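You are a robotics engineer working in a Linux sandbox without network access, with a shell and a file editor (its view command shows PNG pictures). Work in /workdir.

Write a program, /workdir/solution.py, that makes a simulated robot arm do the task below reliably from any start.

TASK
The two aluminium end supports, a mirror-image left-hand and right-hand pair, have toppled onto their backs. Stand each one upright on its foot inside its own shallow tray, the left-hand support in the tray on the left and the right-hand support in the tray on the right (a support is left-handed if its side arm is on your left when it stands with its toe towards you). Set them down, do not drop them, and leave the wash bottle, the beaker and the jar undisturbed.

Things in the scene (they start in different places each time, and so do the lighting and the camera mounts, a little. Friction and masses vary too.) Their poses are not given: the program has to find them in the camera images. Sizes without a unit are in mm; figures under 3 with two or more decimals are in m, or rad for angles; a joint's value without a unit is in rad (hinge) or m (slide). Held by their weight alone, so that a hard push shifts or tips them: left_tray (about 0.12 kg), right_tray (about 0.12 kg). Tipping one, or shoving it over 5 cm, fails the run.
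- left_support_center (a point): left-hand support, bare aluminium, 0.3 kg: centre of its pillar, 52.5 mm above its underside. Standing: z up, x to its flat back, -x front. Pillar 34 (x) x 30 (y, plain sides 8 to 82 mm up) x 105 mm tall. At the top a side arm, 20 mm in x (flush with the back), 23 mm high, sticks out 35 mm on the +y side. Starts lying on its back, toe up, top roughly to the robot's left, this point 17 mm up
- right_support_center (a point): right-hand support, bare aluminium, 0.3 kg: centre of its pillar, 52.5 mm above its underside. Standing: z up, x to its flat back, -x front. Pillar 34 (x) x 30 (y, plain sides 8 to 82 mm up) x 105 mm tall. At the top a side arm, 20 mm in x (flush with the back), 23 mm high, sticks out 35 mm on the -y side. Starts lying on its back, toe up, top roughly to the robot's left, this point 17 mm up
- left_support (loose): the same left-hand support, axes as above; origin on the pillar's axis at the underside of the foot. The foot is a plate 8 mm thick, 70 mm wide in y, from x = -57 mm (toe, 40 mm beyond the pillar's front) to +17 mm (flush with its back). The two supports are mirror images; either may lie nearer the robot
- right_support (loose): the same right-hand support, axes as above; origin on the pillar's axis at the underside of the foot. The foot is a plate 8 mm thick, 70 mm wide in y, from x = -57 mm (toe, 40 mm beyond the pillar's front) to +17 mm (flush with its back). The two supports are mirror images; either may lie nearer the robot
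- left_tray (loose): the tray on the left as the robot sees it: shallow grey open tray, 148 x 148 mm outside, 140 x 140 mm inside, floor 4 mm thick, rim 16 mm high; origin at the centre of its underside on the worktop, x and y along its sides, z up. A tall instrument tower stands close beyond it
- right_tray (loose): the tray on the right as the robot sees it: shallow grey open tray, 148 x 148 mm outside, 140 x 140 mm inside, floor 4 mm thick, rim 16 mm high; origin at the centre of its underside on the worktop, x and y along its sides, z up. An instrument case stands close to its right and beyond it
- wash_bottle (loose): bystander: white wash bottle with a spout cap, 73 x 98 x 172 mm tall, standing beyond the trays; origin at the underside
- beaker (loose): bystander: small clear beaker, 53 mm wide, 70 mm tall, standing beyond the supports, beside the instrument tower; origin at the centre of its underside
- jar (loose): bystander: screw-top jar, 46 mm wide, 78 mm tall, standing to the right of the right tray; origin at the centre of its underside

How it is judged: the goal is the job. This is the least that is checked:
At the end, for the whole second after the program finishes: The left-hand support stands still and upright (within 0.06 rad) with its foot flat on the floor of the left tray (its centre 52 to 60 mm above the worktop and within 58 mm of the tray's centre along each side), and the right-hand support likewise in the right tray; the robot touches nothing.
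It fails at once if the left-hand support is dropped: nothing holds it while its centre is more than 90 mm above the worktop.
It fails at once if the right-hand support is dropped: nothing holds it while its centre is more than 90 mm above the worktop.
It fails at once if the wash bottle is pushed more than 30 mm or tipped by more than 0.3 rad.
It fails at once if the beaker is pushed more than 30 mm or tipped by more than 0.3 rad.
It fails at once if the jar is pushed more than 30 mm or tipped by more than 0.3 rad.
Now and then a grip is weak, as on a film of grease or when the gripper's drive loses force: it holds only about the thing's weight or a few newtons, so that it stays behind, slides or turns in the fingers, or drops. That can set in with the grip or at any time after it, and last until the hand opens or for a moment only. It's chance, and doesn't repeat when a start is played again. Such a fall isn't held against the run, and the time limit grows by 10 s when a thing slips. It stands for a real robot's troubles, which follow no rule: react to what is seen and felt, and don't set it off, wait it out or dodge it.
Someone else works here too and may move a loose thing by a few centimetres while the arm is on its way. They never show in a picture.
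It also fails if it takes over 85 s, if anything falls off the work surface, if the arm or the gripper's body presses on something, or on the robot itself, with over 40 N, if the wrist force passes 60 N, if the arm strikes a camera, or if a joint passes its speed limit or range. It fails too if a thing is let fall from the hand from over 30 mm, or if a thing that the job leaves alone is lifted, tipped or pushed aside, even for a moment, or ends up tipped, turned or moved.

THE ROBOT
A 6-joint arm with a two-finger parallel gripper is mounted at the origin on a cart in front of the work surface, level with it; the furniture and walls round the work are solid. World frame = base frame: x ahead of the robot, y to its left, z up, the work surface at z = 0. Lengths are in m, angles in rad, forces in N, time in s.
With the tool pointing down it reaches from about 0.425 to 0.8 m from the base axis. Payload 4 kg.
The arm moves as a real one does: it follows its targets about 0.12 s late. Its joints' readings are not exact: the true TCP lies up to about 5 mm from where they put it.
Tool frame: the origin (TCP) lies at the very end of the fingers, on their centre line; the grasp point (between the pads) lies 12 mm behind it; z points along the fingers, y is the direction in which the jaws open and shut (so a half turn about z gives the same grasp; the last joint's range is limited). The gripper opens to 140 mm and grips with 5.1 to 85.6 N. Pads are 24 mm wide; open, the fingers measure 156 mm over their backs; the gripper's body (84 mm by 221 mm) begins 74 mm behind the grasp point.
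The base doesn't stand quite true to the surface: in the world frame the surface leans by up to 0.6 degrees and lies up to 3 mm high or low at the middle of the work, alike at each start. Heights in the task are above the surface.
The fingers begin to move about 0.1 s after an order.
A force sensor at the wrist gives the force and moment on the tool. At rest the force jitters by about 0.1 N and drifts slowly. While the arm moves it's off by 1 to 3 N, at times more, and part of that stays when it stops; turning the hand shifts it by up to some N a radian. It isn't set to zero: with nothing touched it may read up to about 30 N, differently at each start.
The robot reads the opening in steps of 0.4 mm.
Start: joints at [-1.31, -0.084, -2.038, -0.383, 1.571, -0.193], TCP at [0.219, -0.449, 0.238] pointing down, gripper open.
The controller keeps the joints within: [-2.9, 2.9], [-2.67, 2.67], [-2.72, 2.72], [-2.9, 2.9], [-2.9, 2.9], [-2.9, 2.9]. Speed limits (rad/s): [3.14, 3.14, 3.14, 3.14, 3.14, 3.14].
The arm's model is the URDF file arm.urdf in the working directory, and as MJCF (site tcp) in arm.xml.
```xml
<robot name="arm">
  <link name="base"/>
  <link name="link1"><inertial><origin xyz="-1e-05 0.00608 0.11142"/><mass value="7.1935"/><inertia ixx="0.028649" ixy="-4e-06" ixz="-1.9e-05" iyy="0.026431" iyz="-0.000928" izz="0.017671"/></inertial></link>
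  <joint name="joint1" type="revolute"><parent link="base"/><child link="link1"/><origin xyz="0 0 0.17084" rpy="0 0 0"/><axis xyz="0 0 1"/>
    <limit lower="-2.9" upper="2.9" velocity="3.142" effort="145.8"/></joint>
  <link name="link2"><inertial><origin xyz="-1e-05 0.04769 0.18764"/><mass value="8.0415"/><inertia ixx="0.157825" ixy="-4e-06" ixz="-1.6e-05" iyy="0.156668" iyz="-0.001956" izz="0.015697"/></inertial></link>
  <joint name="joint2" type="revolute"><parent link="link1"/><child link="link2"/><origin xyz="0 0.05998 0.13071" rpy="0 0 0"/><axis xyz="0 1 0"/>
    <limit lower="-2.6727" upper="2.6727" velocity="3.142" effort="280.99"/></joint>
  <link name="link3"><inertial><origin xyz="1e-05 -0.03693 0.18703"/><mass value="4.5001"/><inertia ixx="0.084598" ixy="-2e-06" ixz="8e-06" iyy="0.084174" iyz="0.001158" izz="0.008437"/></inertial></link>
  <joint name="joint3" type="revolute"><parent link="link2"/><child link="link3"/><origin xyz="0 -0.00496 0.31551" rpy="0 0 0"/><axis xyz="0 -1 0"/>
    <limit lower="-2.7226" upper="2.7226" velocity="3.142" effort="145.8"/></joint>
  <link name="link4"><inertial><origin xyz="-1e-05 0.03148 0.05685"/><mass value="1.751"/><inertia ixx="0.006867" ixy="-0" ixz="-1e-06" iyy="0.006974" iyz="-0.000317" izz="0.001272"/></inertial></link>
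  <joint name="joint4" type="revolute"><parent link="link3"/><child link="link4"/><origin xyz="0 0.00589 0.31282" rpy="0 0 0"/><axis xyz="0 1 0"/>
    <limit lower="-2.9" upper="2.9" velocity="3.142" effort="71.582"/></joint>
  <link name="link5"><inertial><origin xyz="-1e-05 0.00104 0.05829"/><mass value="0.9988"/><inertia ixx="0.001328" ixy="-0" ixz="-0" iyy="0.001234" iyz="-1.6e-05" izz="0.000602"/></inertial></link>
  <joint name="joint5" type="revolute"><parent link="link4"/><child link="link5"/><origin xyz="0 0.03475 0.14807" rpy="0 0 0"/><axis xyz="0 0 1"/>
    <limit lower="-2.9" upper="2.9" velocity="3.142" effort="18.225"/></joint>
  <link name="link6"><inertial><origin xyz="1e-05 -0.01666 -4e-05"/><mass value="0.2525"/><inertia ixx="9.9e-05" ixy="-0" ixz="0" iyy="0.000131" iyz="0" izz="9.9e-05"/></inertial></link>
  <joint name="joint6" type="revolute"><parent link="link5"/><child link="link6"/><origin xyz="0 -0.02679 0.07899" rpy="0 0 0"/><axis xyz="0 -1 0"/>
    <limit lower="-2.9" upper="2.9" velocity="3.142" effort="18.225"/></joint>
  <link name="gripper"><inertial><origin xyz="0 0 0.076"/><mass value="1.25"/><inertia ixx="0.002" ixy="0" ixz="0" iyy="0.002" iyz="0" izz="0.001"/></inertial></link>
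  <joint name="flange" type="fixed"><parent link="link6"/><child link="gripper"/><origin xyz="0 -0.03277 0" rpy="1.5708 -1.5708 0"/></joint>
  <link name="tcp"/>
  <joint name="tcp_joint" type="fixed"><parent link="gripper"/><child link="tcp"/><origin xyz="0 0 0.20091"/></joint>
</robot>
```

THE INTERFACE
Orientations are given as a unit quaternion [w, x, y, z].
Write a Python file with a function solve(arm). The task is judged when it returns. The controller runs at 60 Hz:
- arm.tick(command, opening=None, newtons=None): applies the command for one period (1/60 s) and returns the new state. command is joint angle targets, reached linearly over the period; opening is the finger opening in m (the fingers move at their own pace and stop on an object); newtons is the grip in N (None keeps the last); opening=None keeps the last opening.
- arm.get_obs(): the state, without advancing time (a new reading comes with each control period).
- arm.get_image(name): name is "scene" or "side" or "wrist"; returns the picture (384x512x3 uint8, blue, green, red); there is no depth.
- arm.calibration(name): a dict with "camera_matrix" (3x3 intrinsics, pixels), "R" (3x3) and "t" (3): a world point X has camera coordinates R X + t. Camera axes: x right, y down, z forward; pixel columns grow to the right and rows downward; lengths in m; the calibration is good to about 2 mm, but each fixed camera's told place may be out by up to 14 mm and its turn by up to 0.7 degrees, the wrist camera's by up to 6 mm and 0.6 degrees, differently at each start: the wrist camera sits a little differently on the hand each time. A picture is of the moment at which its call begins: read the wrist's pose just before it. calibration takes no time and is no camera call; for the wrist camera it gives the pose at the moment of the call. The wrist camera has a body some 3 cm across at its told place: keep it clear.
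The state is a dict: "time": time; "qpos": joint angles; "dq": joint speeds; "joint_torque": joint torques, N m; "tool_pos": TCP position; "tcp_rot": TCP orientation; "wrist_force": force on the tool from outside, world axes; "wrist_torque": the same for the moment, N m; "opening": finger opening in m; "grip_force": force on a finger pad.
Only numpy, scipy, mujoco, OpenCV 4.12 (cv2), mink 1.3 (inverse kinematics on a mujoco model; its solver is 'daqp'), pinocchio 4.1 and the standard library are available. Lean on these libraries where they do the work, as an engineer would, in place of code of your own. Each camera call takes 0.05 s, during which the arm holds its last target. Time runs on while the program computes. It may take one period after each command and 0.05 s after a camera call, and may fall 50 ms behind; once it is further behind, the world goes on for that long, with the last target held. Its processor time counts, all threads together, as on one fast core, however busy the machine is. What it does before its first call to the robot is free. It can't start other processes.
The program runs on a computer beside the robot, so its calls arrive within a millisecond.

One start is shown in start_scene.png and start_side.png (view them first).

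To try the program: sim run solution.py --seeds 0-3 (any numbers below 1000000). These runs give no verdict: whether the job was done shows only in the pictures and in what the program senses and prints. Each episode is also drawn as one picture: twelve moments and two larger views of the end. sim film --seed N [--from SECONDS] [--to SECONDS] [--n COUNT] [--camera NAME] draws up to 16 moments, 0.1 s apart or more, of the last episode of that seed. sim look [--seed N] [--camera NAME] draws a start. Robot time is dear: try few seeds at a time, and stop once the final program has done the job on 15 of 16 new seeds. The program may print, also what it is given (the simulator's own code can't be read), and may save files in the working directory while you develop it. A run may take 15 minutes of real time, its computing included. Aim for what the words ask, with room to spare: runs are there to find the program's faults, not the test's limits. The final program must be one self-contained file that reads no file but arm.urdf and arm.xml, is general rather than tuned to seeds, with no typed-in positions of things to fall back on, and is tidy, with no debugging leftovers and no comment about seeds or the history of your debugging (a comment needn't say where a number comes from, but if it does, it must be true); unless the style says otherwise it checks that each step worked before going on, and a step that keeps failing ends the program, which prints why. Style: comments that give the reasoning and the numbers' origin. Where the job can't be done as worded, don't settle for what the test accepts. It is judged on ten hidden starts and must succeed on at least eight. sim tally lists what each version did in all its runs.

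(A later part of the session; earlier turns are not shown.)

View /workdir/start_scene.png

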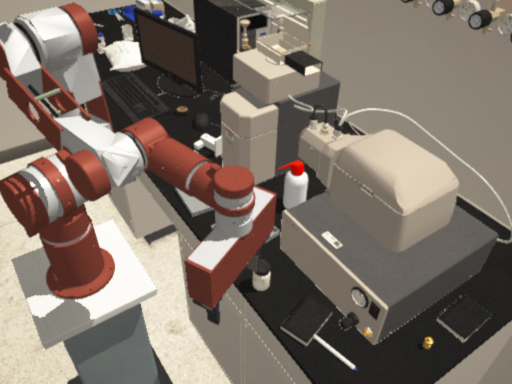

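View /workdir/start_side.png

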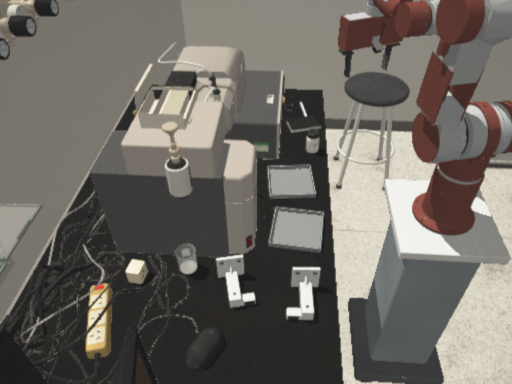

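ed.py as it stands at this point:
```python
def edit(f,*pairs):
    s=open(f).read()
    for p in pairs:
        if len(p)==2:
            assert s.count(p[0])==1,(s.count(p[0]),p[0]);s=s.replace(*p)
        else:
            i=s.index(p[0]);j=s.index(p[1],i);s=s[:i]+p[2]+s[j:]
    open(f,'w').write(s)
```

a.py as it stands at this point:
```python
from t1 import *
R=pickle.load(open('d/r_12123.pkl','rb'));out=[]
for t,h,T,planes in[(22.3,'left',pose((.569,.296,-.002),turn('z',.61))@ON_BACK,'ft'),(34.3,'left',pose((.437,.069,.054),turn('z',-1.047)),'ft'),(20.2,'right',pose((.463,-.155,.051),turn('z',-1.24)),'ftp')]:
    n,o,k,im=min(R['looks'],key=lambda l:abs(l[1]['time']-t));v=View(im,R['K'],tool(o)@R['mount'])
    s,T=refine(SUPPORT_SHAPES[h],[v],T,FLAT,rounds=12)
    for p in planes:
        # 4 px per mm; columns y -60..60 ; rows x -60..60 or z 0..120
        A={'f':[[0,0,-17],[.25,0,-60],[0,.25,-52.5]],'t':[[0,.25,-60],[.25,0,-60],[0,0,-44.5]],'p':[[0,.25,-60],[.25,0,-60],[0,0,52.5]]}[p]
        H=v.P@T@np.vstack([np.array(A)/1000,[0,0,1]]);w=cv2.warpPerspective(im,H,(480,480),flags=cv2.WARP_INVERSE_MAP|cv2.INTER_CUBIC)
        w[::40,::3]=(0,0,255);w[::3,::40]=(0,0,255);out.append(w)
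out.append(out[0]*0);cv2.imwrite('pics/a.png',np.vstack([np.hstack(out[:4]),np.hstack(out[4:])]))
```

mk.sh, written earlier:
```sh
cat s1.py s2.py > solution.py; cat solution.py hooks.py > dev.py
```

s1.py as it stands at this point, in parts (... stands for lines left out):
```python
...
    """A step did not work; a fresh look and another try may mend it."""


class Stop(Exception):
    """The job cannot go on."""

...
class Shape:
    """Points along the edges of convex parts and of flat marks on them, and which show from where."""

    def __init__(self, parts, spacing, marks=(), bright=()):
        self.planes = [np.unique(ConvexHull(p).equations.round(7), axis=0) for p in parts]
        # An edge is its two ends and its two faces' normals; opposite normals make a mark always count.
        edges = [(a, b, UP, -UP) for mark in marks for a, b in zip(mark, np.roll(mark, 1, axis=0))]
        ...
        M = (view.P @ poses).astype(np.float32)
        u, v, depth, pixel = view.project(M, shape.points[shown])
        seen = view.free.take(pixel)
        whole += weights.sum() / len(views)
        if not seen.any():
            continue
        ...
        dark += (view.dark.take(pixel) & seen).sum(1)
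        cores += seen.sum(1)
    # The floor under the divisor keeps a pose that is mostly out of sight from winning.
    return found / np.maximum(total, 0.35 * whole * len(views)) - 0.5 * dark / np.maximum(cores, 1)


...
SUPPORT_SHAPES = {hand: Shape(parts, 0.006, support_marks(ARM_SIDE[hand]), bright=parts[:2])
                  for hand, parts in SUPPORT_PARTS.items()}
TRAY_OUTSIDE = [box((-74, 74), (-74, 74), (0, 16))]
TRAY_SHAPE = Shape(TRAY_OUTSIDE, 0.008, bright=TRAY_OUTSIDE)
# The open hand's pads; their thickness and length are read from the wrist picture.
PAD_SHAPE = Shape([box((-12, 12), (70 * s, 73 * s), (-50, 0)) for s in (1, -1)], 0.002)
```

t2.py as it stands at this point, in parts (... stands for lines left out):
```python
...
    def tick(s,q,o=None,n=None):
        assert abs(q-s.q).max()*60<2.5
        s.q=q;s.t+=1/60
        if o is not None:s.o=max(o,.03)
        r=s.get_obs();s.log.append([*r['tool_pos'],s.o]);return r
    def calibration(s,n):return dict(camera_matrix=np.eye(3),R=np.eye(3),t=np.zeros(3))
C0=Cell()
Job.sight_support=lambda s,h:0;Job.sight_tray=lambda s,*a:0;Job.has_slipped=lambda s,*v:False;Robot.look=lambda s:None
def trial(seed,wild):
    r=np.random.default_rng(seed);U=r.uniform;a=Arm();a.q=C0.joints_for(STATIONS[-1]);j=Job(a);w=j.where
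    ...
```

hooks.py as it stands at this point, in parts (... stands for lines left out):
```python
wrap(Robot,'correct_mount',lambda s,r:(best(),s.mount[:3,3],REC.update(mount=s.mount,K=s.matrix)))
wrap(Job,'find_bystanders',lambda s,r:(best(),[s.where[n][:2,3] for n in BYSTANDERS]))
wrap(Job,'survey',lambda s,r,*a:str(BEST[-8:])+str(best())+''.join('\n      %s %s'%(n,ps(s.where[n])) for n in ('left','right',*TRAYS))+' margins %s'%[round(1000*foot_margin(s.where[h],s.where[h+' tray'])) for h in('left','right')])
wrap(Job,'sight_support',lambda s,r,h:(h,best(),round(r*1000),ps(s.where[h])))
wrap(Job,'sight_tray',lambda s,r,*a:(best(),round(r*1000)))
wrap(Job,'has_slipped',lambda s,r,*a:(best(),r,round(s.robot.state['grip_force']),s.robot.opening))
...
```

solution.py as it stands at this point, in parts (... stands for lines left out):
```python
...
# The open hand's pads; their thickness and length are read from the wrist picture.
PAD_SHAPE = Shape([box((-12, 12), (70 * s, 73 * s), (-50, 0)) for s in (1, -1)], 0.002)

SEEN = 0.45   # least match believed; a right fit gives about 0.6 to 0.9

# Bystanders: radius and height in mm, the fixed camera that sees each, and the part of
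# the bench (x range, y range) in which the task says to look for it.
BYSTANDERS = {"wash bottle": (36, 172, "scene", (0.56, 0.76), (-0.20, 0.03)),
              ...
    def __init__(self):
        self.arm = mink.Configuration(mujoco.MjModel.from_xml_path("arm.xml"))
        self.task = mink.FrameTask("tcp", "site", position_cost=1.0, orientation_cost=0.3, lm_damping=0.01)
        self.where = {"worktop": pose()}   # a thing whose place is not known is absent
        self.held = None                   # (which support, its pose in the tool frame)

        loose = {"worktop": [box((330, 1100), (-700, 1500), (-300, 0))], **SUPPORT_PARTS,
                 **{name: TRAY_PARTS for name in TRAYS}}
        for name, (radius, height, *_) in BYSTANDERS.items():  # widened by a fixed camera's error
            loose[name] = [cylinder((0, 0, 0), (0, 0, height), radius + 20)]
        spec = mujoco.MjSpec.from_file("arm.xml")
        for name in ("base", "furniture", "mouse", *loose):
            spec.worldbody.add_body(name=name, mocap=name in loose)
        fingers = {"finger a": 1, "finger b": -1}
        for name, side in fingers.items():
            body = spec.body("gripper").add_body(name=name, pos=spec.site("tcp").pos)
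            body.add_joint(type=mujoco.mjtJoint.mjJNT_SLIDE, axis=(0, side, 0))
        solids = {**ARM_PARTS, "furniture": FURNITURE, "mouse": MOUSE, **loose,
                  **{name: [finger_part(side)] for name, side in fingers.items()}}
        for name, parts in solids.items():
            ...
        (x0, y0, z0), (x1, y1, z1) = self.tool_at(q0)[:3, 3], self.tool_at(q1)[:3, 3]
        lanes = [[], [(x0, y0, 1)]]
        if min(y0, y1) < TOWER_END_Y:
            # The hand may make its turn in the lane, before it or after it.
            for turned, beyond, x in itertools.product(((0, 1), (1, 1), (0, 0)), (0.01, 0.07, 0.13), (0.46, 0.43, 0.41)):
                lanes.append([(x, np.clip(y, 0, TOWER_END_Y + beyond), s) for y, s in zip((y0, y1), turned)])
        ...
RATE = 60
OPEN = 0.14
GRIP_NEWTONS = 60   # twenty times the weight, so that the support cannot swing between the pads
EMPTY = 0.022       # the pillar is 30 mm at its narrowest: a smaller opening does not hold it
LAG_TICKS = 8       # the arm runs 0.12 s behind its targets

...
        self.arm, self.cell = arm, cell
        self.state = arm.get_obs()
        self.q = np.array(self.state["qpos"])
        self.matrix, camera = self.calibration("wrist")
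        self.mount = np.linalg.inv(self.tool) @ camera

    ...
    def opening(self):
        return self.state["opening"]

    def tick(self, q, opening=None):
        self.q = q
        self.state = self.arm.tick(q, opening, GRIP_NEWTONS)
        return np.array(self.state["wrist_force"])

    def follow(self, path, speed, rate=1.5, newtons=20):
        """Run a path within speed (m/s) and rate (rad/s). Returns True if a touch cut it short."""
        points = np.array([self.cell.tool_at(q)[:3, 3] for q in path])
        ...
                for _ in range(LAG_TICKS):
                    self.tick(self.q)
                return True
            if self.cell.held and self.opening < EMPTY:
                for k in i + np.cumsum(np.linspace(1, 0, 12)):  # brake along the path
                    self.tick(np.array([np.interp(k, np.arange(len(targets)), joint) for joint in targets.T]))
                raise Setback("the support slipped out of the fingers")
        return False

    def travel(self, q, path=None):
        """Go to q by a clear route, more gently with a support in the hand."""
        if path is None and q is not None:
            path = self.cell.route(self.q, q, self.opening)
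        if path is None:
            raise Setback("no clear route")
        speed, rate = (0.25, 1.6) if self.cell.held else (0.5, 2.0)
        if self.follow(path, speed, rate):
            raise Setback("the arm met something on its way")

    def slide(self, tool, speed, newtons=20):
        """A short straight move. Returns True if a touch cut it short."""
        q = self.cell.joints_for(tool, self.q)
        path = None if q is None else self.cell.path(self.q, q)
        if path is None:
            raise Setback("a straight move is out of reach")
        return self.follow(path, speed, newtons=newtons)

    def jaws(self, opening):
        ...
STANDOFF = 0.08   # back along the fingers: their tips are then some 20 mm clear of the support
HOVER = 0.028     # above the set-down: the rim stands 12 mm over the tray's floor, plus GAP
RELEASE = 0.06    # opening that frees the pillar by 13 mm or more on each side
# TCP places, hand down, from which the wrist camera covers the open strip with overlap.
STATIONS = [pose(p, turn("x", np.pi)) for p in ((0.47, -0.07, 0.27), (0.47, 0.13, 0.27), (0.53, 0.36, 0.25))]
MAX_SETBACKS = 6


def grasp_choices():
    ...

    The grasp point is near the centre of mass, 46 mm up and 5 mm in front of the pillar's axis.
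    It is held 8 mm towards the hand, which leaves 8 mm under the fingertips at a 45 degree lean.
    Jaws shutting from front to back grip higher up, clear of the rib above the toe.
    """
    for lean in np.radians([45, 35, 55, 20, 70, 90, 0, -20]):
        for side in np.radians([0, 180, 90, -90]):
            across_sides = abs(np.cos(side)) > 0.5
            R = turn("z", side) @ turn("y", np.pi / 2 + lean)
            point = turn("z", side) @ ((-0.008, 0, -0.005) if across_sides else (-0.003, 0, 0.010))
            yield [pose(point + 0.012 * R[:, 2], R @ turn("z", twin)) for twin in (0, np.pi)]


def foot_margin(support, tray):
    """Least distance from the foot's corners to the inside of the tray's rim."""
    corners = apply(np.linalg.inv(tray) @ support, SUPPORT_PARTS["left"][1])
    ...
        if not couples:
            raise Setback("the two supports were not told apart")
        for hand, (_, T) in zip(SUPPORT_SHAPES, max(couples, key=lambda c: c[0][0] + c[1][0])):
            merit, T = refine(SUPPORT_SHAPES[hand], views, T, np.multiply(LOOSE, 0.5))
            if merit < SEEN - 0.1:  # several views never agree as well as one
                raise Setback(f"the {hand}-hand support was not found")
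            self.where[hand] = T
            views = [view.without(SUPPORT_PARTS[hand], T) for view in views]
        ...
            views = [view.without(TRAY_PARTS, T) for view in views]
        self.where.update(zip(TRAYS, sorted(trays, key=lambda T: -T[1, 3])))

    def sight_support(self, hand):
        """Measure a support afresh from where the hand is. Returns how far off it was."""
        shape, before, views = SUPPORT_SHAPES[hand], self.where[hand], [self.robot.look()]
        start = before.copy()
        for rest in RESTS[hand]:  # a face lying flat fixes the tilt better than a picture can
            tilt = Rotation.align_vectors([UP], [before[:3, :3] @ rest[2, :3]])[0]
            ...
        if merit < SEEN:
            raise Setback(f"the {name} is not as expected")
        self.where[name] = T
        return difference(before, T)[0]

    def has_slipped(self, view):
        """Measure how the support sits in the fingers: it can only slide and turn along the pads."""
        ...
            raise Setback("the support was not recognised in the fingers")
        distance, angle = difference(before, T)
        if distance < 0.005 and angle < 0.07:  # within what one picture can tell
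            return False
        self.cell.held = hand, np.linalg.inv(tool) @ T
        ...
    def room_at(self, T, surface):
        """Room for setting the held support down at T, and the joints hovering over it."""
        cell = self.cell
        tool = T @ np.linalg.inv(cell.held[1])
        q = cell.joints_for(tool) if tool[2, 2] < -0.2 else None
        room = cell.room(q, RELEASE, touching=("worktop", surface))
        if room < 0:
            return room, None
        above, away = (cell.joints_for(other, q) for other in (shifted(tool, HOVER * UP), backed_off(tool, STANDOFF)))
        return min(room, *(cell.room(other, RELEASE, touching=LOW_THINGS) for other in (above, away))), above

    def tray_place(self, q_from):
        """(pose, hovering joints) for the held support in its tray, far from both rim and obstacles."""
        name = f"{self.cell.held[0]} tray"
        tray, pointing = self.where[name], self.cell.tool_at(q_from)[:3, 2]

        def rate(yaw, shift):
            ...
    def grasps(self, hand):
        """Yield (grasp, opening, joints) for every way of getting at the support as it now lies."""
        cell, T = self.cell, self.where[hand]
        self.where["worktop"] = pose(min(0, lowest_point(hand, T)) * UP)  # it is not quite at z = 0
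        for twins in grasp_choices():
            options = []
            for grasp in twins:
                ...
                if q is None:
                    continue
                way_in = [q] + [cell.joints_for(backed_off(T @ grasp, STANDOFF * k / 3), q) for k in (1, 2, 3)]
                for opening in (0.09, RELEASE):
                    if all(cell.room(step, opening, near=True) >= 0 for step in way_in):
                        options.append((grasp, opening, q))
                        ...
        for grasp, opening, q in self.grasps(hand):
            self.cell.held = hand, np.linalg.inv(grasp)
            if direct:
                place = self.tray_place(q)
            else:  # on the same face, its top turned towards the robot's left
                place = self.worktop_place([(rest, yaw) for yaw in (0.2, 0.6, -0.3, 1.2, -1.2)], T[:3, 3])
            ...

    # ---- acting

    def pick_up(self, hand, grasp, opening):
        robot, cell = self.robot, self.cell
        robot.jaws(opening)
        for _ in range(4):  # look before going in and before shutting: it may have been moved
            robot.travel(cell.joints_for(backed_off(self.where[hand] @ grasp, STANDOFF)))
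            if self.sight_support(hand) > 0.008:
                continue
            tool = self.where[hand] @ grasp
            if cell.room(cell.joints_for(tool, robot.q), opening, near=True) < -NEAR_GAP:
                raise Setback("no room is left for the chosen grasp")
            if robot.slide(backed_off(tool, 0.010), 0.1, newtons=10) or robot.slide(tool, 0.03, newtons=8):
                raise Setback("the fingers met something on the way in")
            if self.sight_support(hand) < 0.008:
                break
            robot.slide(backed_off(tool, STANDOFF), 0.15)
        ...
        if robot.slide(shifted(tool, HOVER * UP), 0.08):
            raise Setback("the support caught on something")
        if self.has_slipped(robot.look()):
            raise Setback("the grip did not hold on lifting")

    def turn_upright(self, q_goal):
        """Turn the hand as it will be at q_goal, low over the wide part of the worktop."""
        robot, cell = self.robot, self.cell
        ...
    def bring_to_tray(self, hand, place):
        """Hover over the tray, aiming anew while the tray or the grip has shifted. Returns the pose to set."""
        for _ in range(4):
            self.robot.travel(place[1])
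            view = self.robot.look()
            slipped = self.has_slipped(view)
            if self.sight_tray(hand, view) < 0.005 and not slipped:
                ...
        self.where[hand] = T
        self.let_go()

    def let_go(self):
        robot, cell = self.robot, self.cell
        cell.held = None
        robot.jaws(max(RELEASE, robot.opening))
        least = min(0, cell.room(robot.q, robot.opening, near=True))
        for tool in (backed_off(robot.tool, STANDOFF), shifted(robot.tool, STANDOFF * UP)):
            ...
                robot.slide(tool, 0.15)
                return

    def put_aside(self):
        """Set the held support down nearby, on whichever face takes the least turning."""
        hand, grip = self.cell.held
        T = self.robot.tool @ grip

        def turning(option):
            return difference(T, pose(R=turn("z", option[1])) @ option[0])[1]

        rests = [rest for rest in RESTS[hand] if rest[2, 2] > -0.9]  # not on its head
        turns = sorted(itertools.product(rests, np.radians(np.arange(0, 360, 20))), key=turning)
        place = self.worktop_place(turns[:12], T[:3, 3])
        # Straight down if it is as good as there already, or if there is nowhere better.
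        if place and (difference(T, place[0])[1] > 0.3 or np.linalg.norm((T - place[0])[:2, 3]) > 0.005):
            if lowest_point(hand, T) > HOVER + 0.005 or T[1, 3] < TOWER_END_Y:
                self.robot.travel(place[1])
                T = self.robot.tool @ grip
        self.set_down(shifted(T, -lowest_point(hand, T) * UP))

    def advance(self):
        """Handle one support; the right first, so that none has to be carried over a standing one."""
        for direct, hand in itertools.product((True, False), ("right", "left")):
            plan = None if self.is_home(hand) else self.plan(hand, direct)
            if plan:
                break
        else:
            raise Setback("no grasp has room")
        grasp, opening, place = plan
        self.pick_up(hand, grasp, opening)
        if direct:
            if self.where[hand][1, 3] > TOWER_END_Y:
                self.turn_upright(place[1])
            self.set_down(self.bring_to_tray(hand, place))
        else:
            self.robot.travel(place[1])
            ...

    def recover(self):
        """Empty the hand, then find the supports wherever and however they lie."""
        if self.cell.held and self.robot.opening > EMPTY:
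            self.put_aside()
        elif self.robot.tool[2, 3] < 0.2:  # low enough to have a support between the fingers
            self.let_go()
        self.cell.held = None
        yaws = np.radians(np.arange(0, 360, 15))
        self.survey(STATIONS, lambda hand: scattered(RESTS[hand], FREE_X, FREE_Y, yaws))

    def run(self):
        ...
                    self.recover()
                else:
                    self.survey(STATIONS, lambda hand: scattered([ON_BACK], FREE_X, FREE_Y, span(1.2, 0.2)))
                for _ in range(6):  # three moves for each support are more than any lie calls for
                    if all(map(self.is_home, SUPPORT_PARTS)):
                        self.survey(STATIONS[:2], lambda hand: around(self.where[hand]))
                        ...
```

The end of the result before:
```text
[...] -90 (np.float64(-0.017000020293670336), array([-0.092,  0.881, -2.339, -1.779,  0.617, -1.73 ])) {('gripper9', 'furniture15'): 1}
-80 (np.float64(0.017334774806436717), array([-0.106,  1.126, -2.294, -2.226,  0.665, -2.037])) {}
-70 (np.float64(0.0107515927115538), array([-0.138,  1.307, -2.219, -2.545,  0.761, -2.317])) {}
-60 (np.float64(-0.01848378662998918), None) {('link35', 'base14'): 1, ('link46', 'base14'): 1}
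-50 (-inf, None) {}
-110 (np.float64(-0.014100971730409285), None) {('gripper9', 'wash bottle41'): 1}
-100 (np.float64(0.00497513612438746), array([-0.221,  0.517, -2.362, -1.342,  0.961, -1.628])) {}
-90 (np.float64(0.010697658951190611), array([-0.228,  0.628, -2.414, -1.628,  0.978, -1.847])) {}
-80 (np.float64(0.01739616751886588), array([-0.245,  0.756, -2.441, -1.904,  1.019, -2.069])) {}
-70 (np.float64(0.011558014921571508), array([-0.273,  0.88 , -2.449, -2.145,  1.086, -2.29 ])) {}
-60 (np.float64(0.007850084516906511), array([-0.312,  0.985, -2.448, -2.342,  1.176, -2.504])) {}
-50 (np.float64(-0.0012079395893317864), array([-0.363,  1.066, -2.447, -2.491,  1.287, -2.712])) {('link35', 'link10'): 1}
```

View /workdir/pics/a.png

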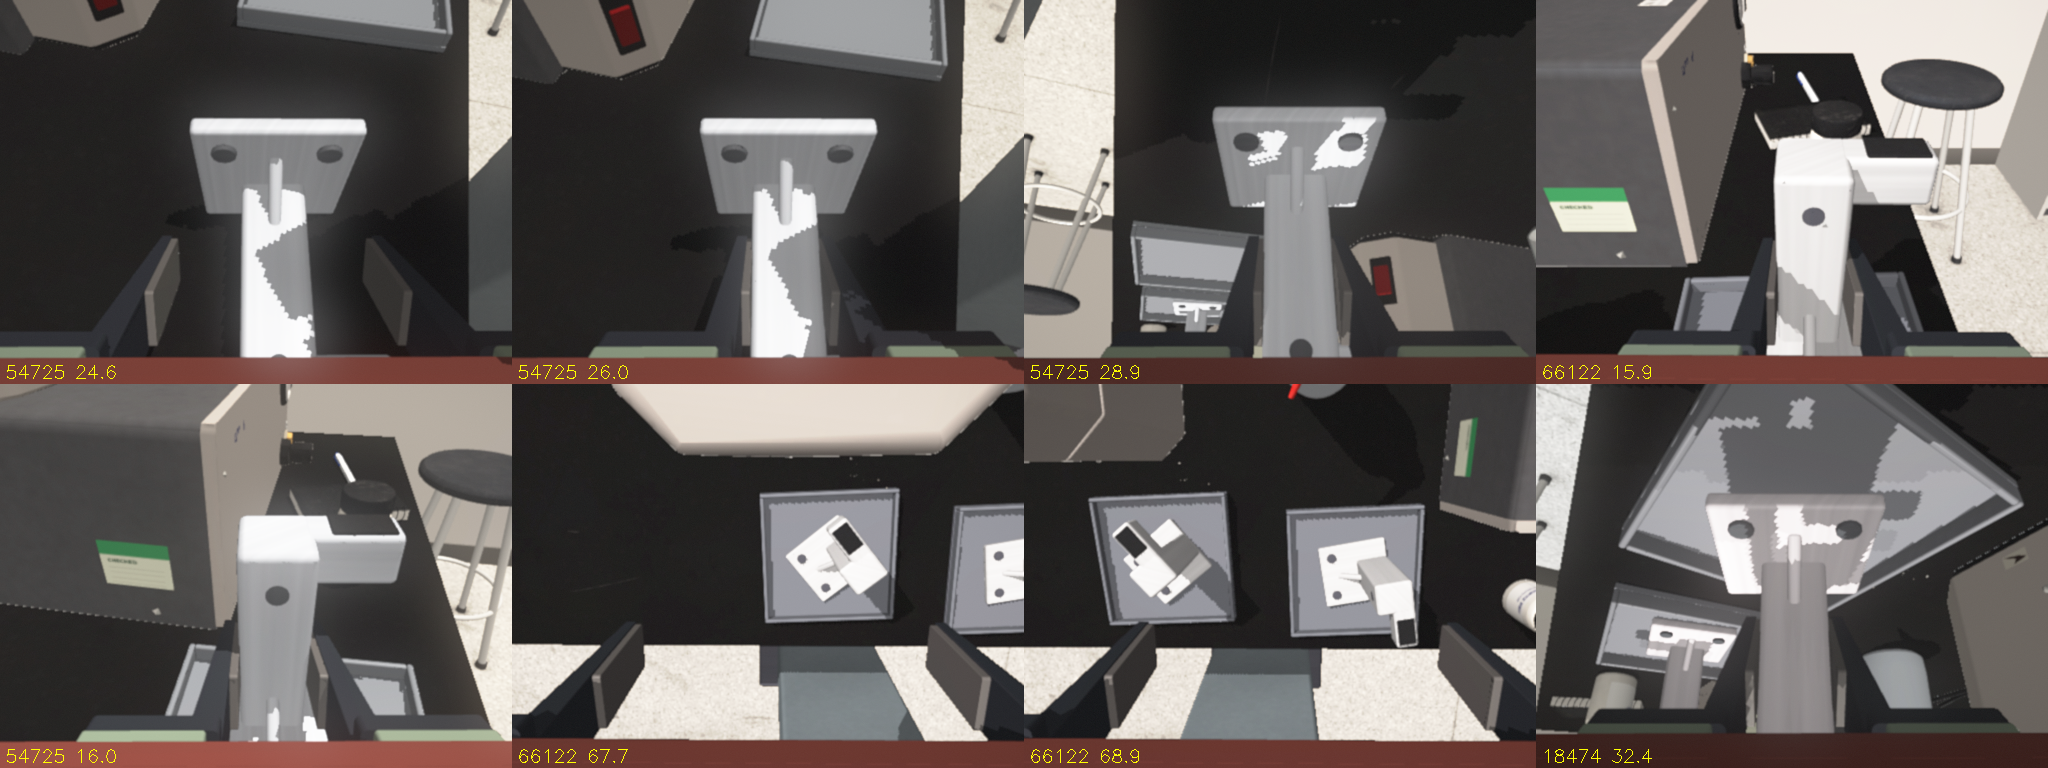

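```bash
cd /workdir; python3 - <<'E'
from ed import edit
edit('s1.py',
('class Stop(','''class WeakGrip(Setback):
    """The pads' force fell away while the support was still between them."""


class Stop('''),
("marks=(), bright=()):\n","marks=(), bright=(), least_seen=0.35):\n        self.least_seen = least_seen  # share of the edges that must be in sight for a full match\n"),
("0.35 * whole * len(views))","shape.least_seen * whole)"),
("weights.sum() / len(views)","weights.sum()"),
("bright=TRAY_OUTSIDE)","bright=TRAY_OUTSIDE, least_seen=0.25)"))
edit('s2.py',
('("base", "furniture", "mouse", *loose)','("base", "furniture", *loose)'),
('"furniture": FURNITURE, "mouse": MOUSE, ','"furniture": FURNITURE, '),
('(-300, 0))], **SUPPORT_PARTS','(-300, 0))], "mouse": MOUSE, **SUPPORT_PARTS'),
('''        self.where = {"worktop": pose()}   # a thing whose place is not known is absent
        self.held = None                   # (which''','''        self.where = {"worktop": pose(), "mouse": pose()}  # things are added as they are found
        self.held = None                                   # (which'''),
('''        self.where["worktop"] = pose(min(0, lowest_point(hand, T)) * UP)  # it is not quite at z = 0
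''','''        # The worktop is not quite at z = 0; the support lying on it shows where it is.
        self.where["worktop"] = self.where["mouse"] = pose(min(0, lowest_point(hand, T)) * UP)
'''),
('            # The hand may make its turn','        heights = ','''            for turned, beyond, x in itertools.product((None, 1, 0), (0.01, 0.07, 0.13), (0.46, 0.43, 0.41)):
                ends = [(x, np.clip(y, 0, TOWER_END_Y + beyond)) for y in (y0, y1)]
                run = np.cumsum(np.linalg.norm(np.diff([(x0, y0), *ends, (x1, y1)], axis=0), axis=1) + 1e-6)
                # The hand makes its turn evenly along the way, or else before the lane or after it.
                shares = run / run[-1] if turned is None else (turned, turned)
                lanes.append([(*end, s) for end, s in zip(ends, shares)])
'''),
('EMPTY = 0.022','LAG_TICKS','''WEAK_NEWTONS = 48   # a sound grip reads within 1 N of what was ordered
'''),
("        self.matrix, camera = self","        self.gripped = 0.0  # opening at the last grip\n        self.matrix, camera = self"),
('    def tick(self','''    @property
    def is_empty(self):
        return self.opening < self.gripped - 0.008

    @property
    def is_weak(self):
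        return self.state["grip_force"] < WEAK_NEWTONS

    def tick(self'''),
("def follow(self, path, speed, rate=1.5, newtons=20):","def follow(self, path, speed, rate=1.5, newtons=20, mind_grip=False):"),
("if self.cell.held and self.opening < EMPTY:","if self.cell.held and (self.is_empty or mind_grip and self.is_weak):"),
('''                raise Setback("the support slipped out of the fingers")
''','''                if self.is_empty:
                    raise Setback("the support slipped out of the fingers")
                raise WeakGrip("the grip went weak")
'''),
("np.cumsum(np.linspace(1, 0, 12)):","np.cumsum(np.append(np.linspace(1, 0, 12), np.zeros(LAG_TICKS))):"),
("def travel(self, q, path=None):","def travel(self, q, path=None, mind_grip=False):"),
("(0.5, 2.0)","(0.55, 2.4)"),
("self.follow(path, speed, rate):","self.follow(path, speed, rate, mind_grip=mind_grip):"),
("def slide(self, tool, speed, newtons=20):","def slide(self, tool, speed, **guards):"),
("speed, newtons=newtons)","speed, **guards)"),
('HOVER = ','# TCP places','''LIFT = 0.025      # enough to show whether the grip holds, and too little for a hard fall
HOVER = 0.040     # the foot then clears a tray's 12 mm rim even if it has slid 25 mm down
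RELEASE = 0.028   # the jaws open by this much to let go
'''),
("(0.47, -0.07, 0.27), (0.47, 0.13, 0.27)","(0.47, -0.08, 0.27), (0.47, 0.10, 0.27)"),
('''    Jaws shutting from front to back grip higher up, clear of the rib above the toe.
''','''    Jaws shutting from front to back grip higher up, clear of the rib above the toe. Last come
    grasps from end to end, for a support that has fallen where the wide hand fits no other way.
'''),
("[45, 35, 55, 20, 70, 90, 0, -20]","[45, 37, 53, 29, 20, 70, 90, 0, -20]"),
('def foot_margin','''    for side in np.radians([0, 180, 90, -90, 30, -30, 60, -60, 120, -120]):
        R = turn("z", side) @ turn("y", np.pi / 2)  # the fingertips reach to the pillar's axis
        yield [pose(R=R @ turn("z", twin)) for twin in (np.pi / 2, -np.pi / 2)]


def width_along(direction):
    """The pillar's size along one of its own axes."""
    return np.abs(direction) @ (0.034, 0.030, 0.105)


def foot_margin'''),
("for twin in (0, np.pi)]\n\n\n","for twin in (0, np.pi)]\n"),
('''            if merit < SEEN - 0.1:  # several views never agree as well as one
''','''            # One good view will do: it may have been moved between the pictures.
            if max(match(SUPPORT_SHAPES[hand], [view], T[None])[0] for view in views) < SEEN:
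'''),
("            merit, T = refine(SUPPORT_SHAPES[hand], views, T, np.multiply(LOOSE, 0.5))","            T = refine(SUPPORT_SHAPES[hand], views, T, np.multiply(LOOSE, 0.5))[1]"),
('''    def sight_support(self, hand):
        """Measure a support afresh from where the hand is. Returns how far off it was."""
        shape, before, views = SUPPORT_SHAPES[hand], self.where[hand], [self.robot.look()]
''','''    def glance(self, hand, point):
        """Try to find a support just let go or lost near the point, sparing a whole survey."""
        (x, y), yaws = point[:2], np.radians(np.arange(0, 360, 15))
        trials = scattered(RESTS[hand], (x - 0.08, x + 0.08), (y - 0.08, y + 0.08), yaws)
        merit, T = search(SUPPORT_SHAPES[hand], [self.robot.look()], trials, LOOSE, keep=8)[0]
        lies_flat = max(rest[2, :3] @ T[2, :3] for rest in RESTS[hand]) > np.cos(0.06)
        if merit < SURE or not lies_flat or difference(T, self.where[OTHER[hand]])[0] < 0.04:
            return False
        self.where[hand] = T
        return True

    def sight_neighbour(self, hand, view):
        """Keep track of the support that is not being handled, as far as it shows."""
        shape, before = SUPPORT_SHAPES[OTHER[hand]], self.where[OTHER[hand]]
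        views = [view.without(SUPPORT_PARTS[hand], self.where[hand])]
        merit, T = search(shape, views, around(before), FLAT)[0]
        if merit > max(SURE, refine(shape, views, before, np.multiply(FLAT, 0.4))[0] + 0.15):
            self.where[OTHER[hand]] = T

    def sight_support(self, hand, view):
        """Measure a support afresh from close by. Returns how far off it was."""
        shape, before, views = SUPPORT_SHAPES[hand], self.where[hand], [view]
'''),
("SEEN = 0.45   # least match believed; a right fit gives about 0.6 to 0.9\n","SEEN = 0.45   # least match believed; a right fit gives about 0.6 to 0.9\nSURE = 0.55   # least match for taking a quite new pose from a single picture\n"),
("MAX_SETBACKS = 6\n",'OTHER = {"left": "right", "right": "left"}\nMAX_SETBACKS = 7\n'),
("        return difference(before, T)[0]\n","        return np.linalg.norm((T - before)[:2, 3])\n"),
('''        tool = T @ np.linalg.inv(cell.held[1])
''','''        tool, opening = T @ np.linalg.inv(cell.held[1]), width_along(cell.held[1][1, :3]) + RELEASE
'''),
("cell.room(q, RELEASE, ","cell.room(q, opening, "),("cell.room(other, RELEASE, ","cell.room(other, opening, "),
('''    def tray_place(self, q_from):
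        """(pose, hovering joints) for the held support in its tray, far from both rim and obstacles."""
        name = f"{self.cell.held[0]} tray"
''','''    def tray_place(self, name, q_from):
        """(pose, hovering joints) for the held support in a tray, far from both rim and obstacles."""
'''),
("self.tray_place(q)",'self.tray_place(f"{hand} tray", q)'),
("for opening in (0.09, RELEASE):","for opening in np.minimum(width_along(grasp[:3, 1]) + np.array([0.06, RELEASE]), OPEN):"),
('    def pick_up','    def let_go','''    def pick_up(self, hand, grasp, opening):
        robot, cell = self.robot, self.cell
        robot.jaws(opening)
        for _ in range(4):  # look before going in and before shutting: it may have been moved
            robot.travel(cell.joints_for(backed_off(self.where[hand] @ grasp, STANDOFF)))
            view = robot.look()
            off = self.sight_support(hand, view)
            self.sight_neighbour(hand, view)
            tool = self.where[hand] @ grasp
            if cell.room(cell.joints_for(tool, robot.q), opening, near=True) < -NEAR_GAP:
                raise PlanOutdated("no room is left for the chosen grasp")
            if off > 0.008:
                continue
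            if robot.slide(backed_off(tool, 0.010), 0.1, newtons=10) or robot.slide(tool, 0.03, newtons=8):
                raise Setback("the fingers met something on the way in")
            if self.sight_support(hand, robot.look()) < 0.008:
                break
            robot.slide(backed_off(tool, STANDOFF), 0.15)
        else:
            raise Setback(f"the {hand}-hand support is never where it was last seen")

        robot.jaws(0)
        robot.gripped = robot.opening
        if abs(robot.gripped - width_along(grasp[:3, 1])) > 0.005:
            raise Setback("the fingers did not shut on the pillar")
        grip = np.linalg.inv(grasp)  # the jaws square and centre it; along the pads it is as last seen
        grip[[0, 2], 3] = (np.linalg.inv(robot.tool) @ self.where[hand])[[0, 2], 3]
        cell.held = hand, grip
        if robot.slide(shifted(tool, LIFT * UP), 0.08, mind_grip=True):
            raise Setback("the support caught on something")
        if self.has_slipped(robot.look()):
            raise Setback("the grip did not hold on lifting")

    def require_sound_grip(self):
        """A support that has shifted may travel on if the pads press fully and still cover the pillar."""
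        grasp_point = apply(np.linalg.inv(self.cell.held[1]), -0.012 * UP)
        if self.robot.is_weak or (np.abs(grasp_point) > (0.017, 0.015, CENTRE_HEIGHT)).any():
            raise Setback("the grip is not fit to carry on with")

    def turn_upright(self, q_goal):
        """Turn the hand as it will be at q_goal, low over the wide part of the worktop.

        Without room for that, the turn is left to the route to the tray. Returns True after a slip.
        """
        robot, cell = self.robot, self.cell
        goal = cell.tool_at(q_goal)
        for rise, spot in itertools.product((0.008, 0.05), open_spots(robot.tool[:3, 3])):
            q = cell.joints_for(pose((*spot, goal[2, 3] + rise), goal[:3, :3]), q_goal)
            if cell.room(q, robot.opening) < AMPLE / 4 or q[2] > -0.8:  # a straight elbow cannot rise on
                continue
            path = cell.route(robot.q, q, robot.opening, rises=(0, 0.015, 0.03))
            if path is not None:
                robot.travel(q, path)  # no halt for a weak grip: half turned, it has no face to land on
                slipped = self.has_slipped(robot.look())
                self.require_sound_grip()
                return slipped
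        return False

    def bring_to_tray(self, hand, place):
        """Hover over the tray, aiming anew while the tray or the grip has shifted. Returns the pose to set."""
        robot, T = self.robot, self.where[hand]
        stale = T[1, 3] > TOWER_END_Y and T[2, 2] < 0.9 and self.turn_upright(place[1])
        for _ in range(5):
            if stale:
                place = self.tray_place(f"{hand} tray", robot.q)
                if not place:
                    break
            try:
                robot.travel(place[1], mind_grip=True)
            except WeakGrip:  # halted, lest a foot that has slid down should drag a tray along
                stale = self.has_slipped(robot.look())
                self.require_sound_grip()
                continue
            view = robot.look()
            stale = self.has_slipped(view) | (self.sight_tray(hand, view) > 0.006)
            if not stale:
                return place[0]
        raise Setback(f"the support cannot be stood in the {hand} tray with this grip")

    def set_down(self, T):
        """Lower the held support to T until the wrist feels it land, then let go and draw back."""
        robot, (hand, grip) = self.robot, self.cell.held
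        tool = T @ np.linalg.inv(grip)
        # The last 8 mm go slowly, as the arm runs on for 0.12 s; going up to 10 mm past covers the
        # arm's and the worktop's errors. 4.5 N is half as much again as the support's weight.
        landed = (robot.tool[2, 3] > tool[2, 3] + 0.010 and robot.slide(shifted(tool, 0.008 * UP), 0.035, newtons=6)
                  or robot.slide(shifted(tool, -0.010 * UP), 0.010, newtons=4.5))
        self.has_slipped(robot.look())
        self.where[hand] = robot.tool @ self.cell.held[1]
        # A weak grip gives way before the landing can be felt; then the picture has to show it.
        if lowest_point(hand, self.where[hand]) - lowest_point(hand, T) > (0.020 if landed else 0.005):
            raise Setback("the support did not land where it should")
        self.let_go()

'''),
("robot.jaws(max(RELEASE, robot.opening))","robot.jaws(min(OPEN, max(robot.gripped + RELEASE, robot.opening)))"),
('    def put_aside','    def advance','''    def put_aside(self):
        """Set the held support down at the nearest flat place, on the face that takes least turning."""
        robot = self.robot
        self.has_slipped(robot.look())
        hand, grip = self.cell.held
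        T = robot.tool @ grip
        rests = [rest for rest in RESTS[hand] if rest[2, 2] > -0.9]  # not on its head
        turns = sorted(itertools.product(rests, np.radians(np.arange(0, 360, 20))),
                       key=lambda option: difference(T, pose(R=turn("z", option[1])) @ option[0])[1])
        tray = min(TRAYS, key=lambda name: difference(T, self.where[name])[0])
        over_tray = foot_margin(T, self.where[tray]) > 0.003
        floor = self.where[tray][2, 3] + TRAY_FLOOR if over_tray else self.where["worktop"][2, 3]
        target = shifted(T, (floor - lowest_point(hand, T)) * UP)
        # Straight down will do if it has not left its spot; it must do if there is nowhere better.
        distance, angle = difference(target, self.where[hand])
        if distance > 0.025 or angle > 0.7:
            places = filter(None, [self.worktop_place(turns[:12], T[:3, 3]), self.tray_place(tray, robot.q)])
            place = min(places, key=lambda place: np.dot(difference(T, place[0]), (1, 0.05)), default=None)
            if place:
                target = place[0]
                robot.travel(place[1])
        self.set_down(target)

'''),
('''            if self.where[hand][1, 3] > TOWER_END_Y:
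                self.turn_upright(place[1])
''',''),
("            self.robot.travel(place[1])\n            if self.has","            self.robot.travel(place[1], mind_grip=True)\n            if self.has"),
("        self.sight_support(hand)\n","        self.sight_support(hand, self.robot.look())\n"),
('        if self.cell.held and self.robot.opening > EMPTY:','        yaws = np.radians(np.arange(0, 360, 15))\n        self.survey','''        robot, held = self.robot, self.cell.held
        point = robot.tool[:3, 3]
        if held and not robot.is_empty:
            self.put_aside()
            point = self.where[held[0]][:3, 3]
        elif held or point[2] < 0.2:  # low enough to have a support between the fingers
            self.let_go()
        if held and self.glance(held[0], point):
            return
'''),
('''        grasp, opening, place = plan
        self.pick_up(hand, grasp, opening)
''','''        grasp, opening, place = plan
        if not self.pick_up(hand, grasp, opening):
            return
'''),
('raise PlanOutdated("no room is left for the chosen grasp")','return False'),
('''    def pick_up(self, hand, grasp, opening):
''','''    def pick_up(self, hand, grasp, opening):
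        """Grip and lift. Returns False if things have moved so that another grasp must be chosen."""
'''),
('''did not hold on lifting")
''','''did not hold on lifting")
        return True
'''),
("for _ in range(6):  # three moves","for _ in range(8):  # four moves"),
)
E
sed -i 's/lambda s,r,h:(h,best/lambda s,r,h,v:(h,best/' hooks.py
cat >> hooks.py <<'E'
wrap(Job,'glance',lambda s,r,h,p:(best(),r,ps(s.where[h])))
wrap(Job,'sight_neighbour',lambda s,r,h,p:best() and None)
E
python3 - <<'E'
from ed import edit
edit('t2.py',("Job.sight_support=lambda s,h:0;","Job.sight_support=Job.sight_neighbour=lambda s,h,v:0;"),("max(o,.03)","max(o,Arm.w)"),
("def trial","""_p=Job.pick_up
def _pp(s,h,g,o):Arm.w=width_along(g[:3,1]);return _p(s,h,g,o)
Job.pick_up=_pp
def trial"""))
E
sh mk.sh; export OPENBLAS_NUM_THREADS=1; python3 t2.py 0 40 > o1 & python3 t2.py 40 80 > o2 &  python3 t2.py 0 80 w >o3; wait; cat o1 o2 o3| awk '/FAIL/ || $11>0.16 || $8>1.5'; tail -3 o1
```

```text
35 left ok 5 t 51.3 cpu 2.4 held zmax 0.117 xmin 0.460 
41 left ok 5 t 53.6 cpu 2.0 held zmax 0.138 xmin 0.431 
0 left FAIL no grasp has room 0 t 0.0 cpu 0.1 held zmax 0.000 xmin 1.000 (np.int64(4), array([0.451, 0.076, 0.006]), -2.9)
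4 left FAIL no grasp has room 0 t 0.0 cpu 0.2 held zmax 0.000 xmin 1.000 (np.int64(5), array([0.471, 0.091, 0.006]), 1.8)
9 right ok 5 t 55.2 cpu 1.8 held zmax 0.203 xmin 0.410 (np.int64(5), array([0.467, 0.077, 0.006]), 2.1)
13 right FAIL no grasp has room 0 t 0.0 cpu 0.1 held zmax 0.000 xmin 1.000 (np.int64(4), array([0.466, 0.111, 0.006]), -0.4)
18 left ok 5 t 48.9 cpu 1.4 held zmax 0.301 xmin 0.416 (np.int64(4), array([0.436, 0.103, 0.006]), 2.4)
30 left FAIL no grasp has room 0 t 0.0 cpu 0.2 held zmax 0.000 xmin 1.000 (np.int64(1), array([0.543, 0.345, 0.   ]), -0.7)
37 left FAIL no grasp has room 0 t 0.0 cpu 0.1 held zmax 0.000 xmin 1.000 (np.int64(5), array([0.456, 0.1  , 0.006]), -2.3)
40 right ok 5 t 48.4 cpu 1.2 held zmax 0.194 xmin 0.430 (np.int64(2), array([0.471, 0.309, 0.   ]), -2.9)
42 left ok 5 t 50.5 cpu 1.6 held zmax 0.256 xmin 0.454 (np.int64(4), array([0.456, 0.34 , 0.   ]), 2.0)
43 left ok 5 t 50.1 cpu 1.5 held zmax 0.216 xmin 0.423 (np.int64(4), array([0.421, 0.318, 0.   ]), -1.4)
45 right FAIL no grasp has room 0 t 0.0 cpu 0.1 held zmax 0.000 xmin 1.000 (np.int64(4), array([0.447, 0.092, 0.006]), 0.2)
46 right FAIL no grasp has room 0 t 0.0 cpu 0.1 held zmax 0.000 xmin 1.000 (np.int64(4), array([0.469, 0.065, 0.006]), -2.8)
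47 left FAIL no grasp has room 0 t 0.0 cpu 0.1 held zmax 0.000 xmin 1.000 (np.int64(1), array([0.458, 0.105, 0.006]), 2.0)
49 left ok 5 t 48.2 cpu 1.6 held zmax 0.251 xmin 0.414 (np.int64(4), array([0.434, 0.096, 0.006]), 1.4)
50 left FAIL no clear route 0 t 4.9 cpu 0.1 held zmax 0.058 xmin 0.576 (np.int64(0), array([0.578, 0.342, 0.   ]), -2.4)
51 right FAIL no grasp has room 0 t 0.0 cpu 0.1 held zmax 0.000 xmin 1.000 (np.int64(5), array([0.579, 0.309, 0.   ]), 1.6)
52 left FAIL no grasp has room 0 t 0.0 cpu 0.1 held zmax 0.000 xmin 1.000 (np.int64(1), array([0.45 , 0.094, 0.006]), -2.6)
59 left FAIL no grasp has room 0 t 0.0 cpu 0.0 held zmax 0.000 xmin 1.000 (np.int64(0), array([0.448, 0.11 , 0.006]), 0.0)
65 right FAIL no grasp has room 0 t 0.0 cpu 0.2 held zmax 0.000 xmin 1.000 (np.int64(1), array([0.557, 0.347, 0.   ]), -0.0)
74 left ok 5 t 49.6 cpu 1.5 held zmax 0.283 xmin 0.456 (np.int64(0), array([0.468, 0.091, 0.006]), 3.0)
78 right FAIL no grasp has room 0 t 0.0 cpu 0.1 held zmax 0.000 xmin 1.000 (np.int64(1), array([0.437, 0.115, 0.006]), 1.3)
37 left ok 5 t 51.1 cpu 1.1 held zmax 0.139 xmin 0.431 
38 right ok 5 t 50.4 cpu 0.8 held zmax 0.091 xmin 0.419 
39 right ok 5 t 50.4 cpu 0.8 held zmax 0.091 xmin 0.407
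```

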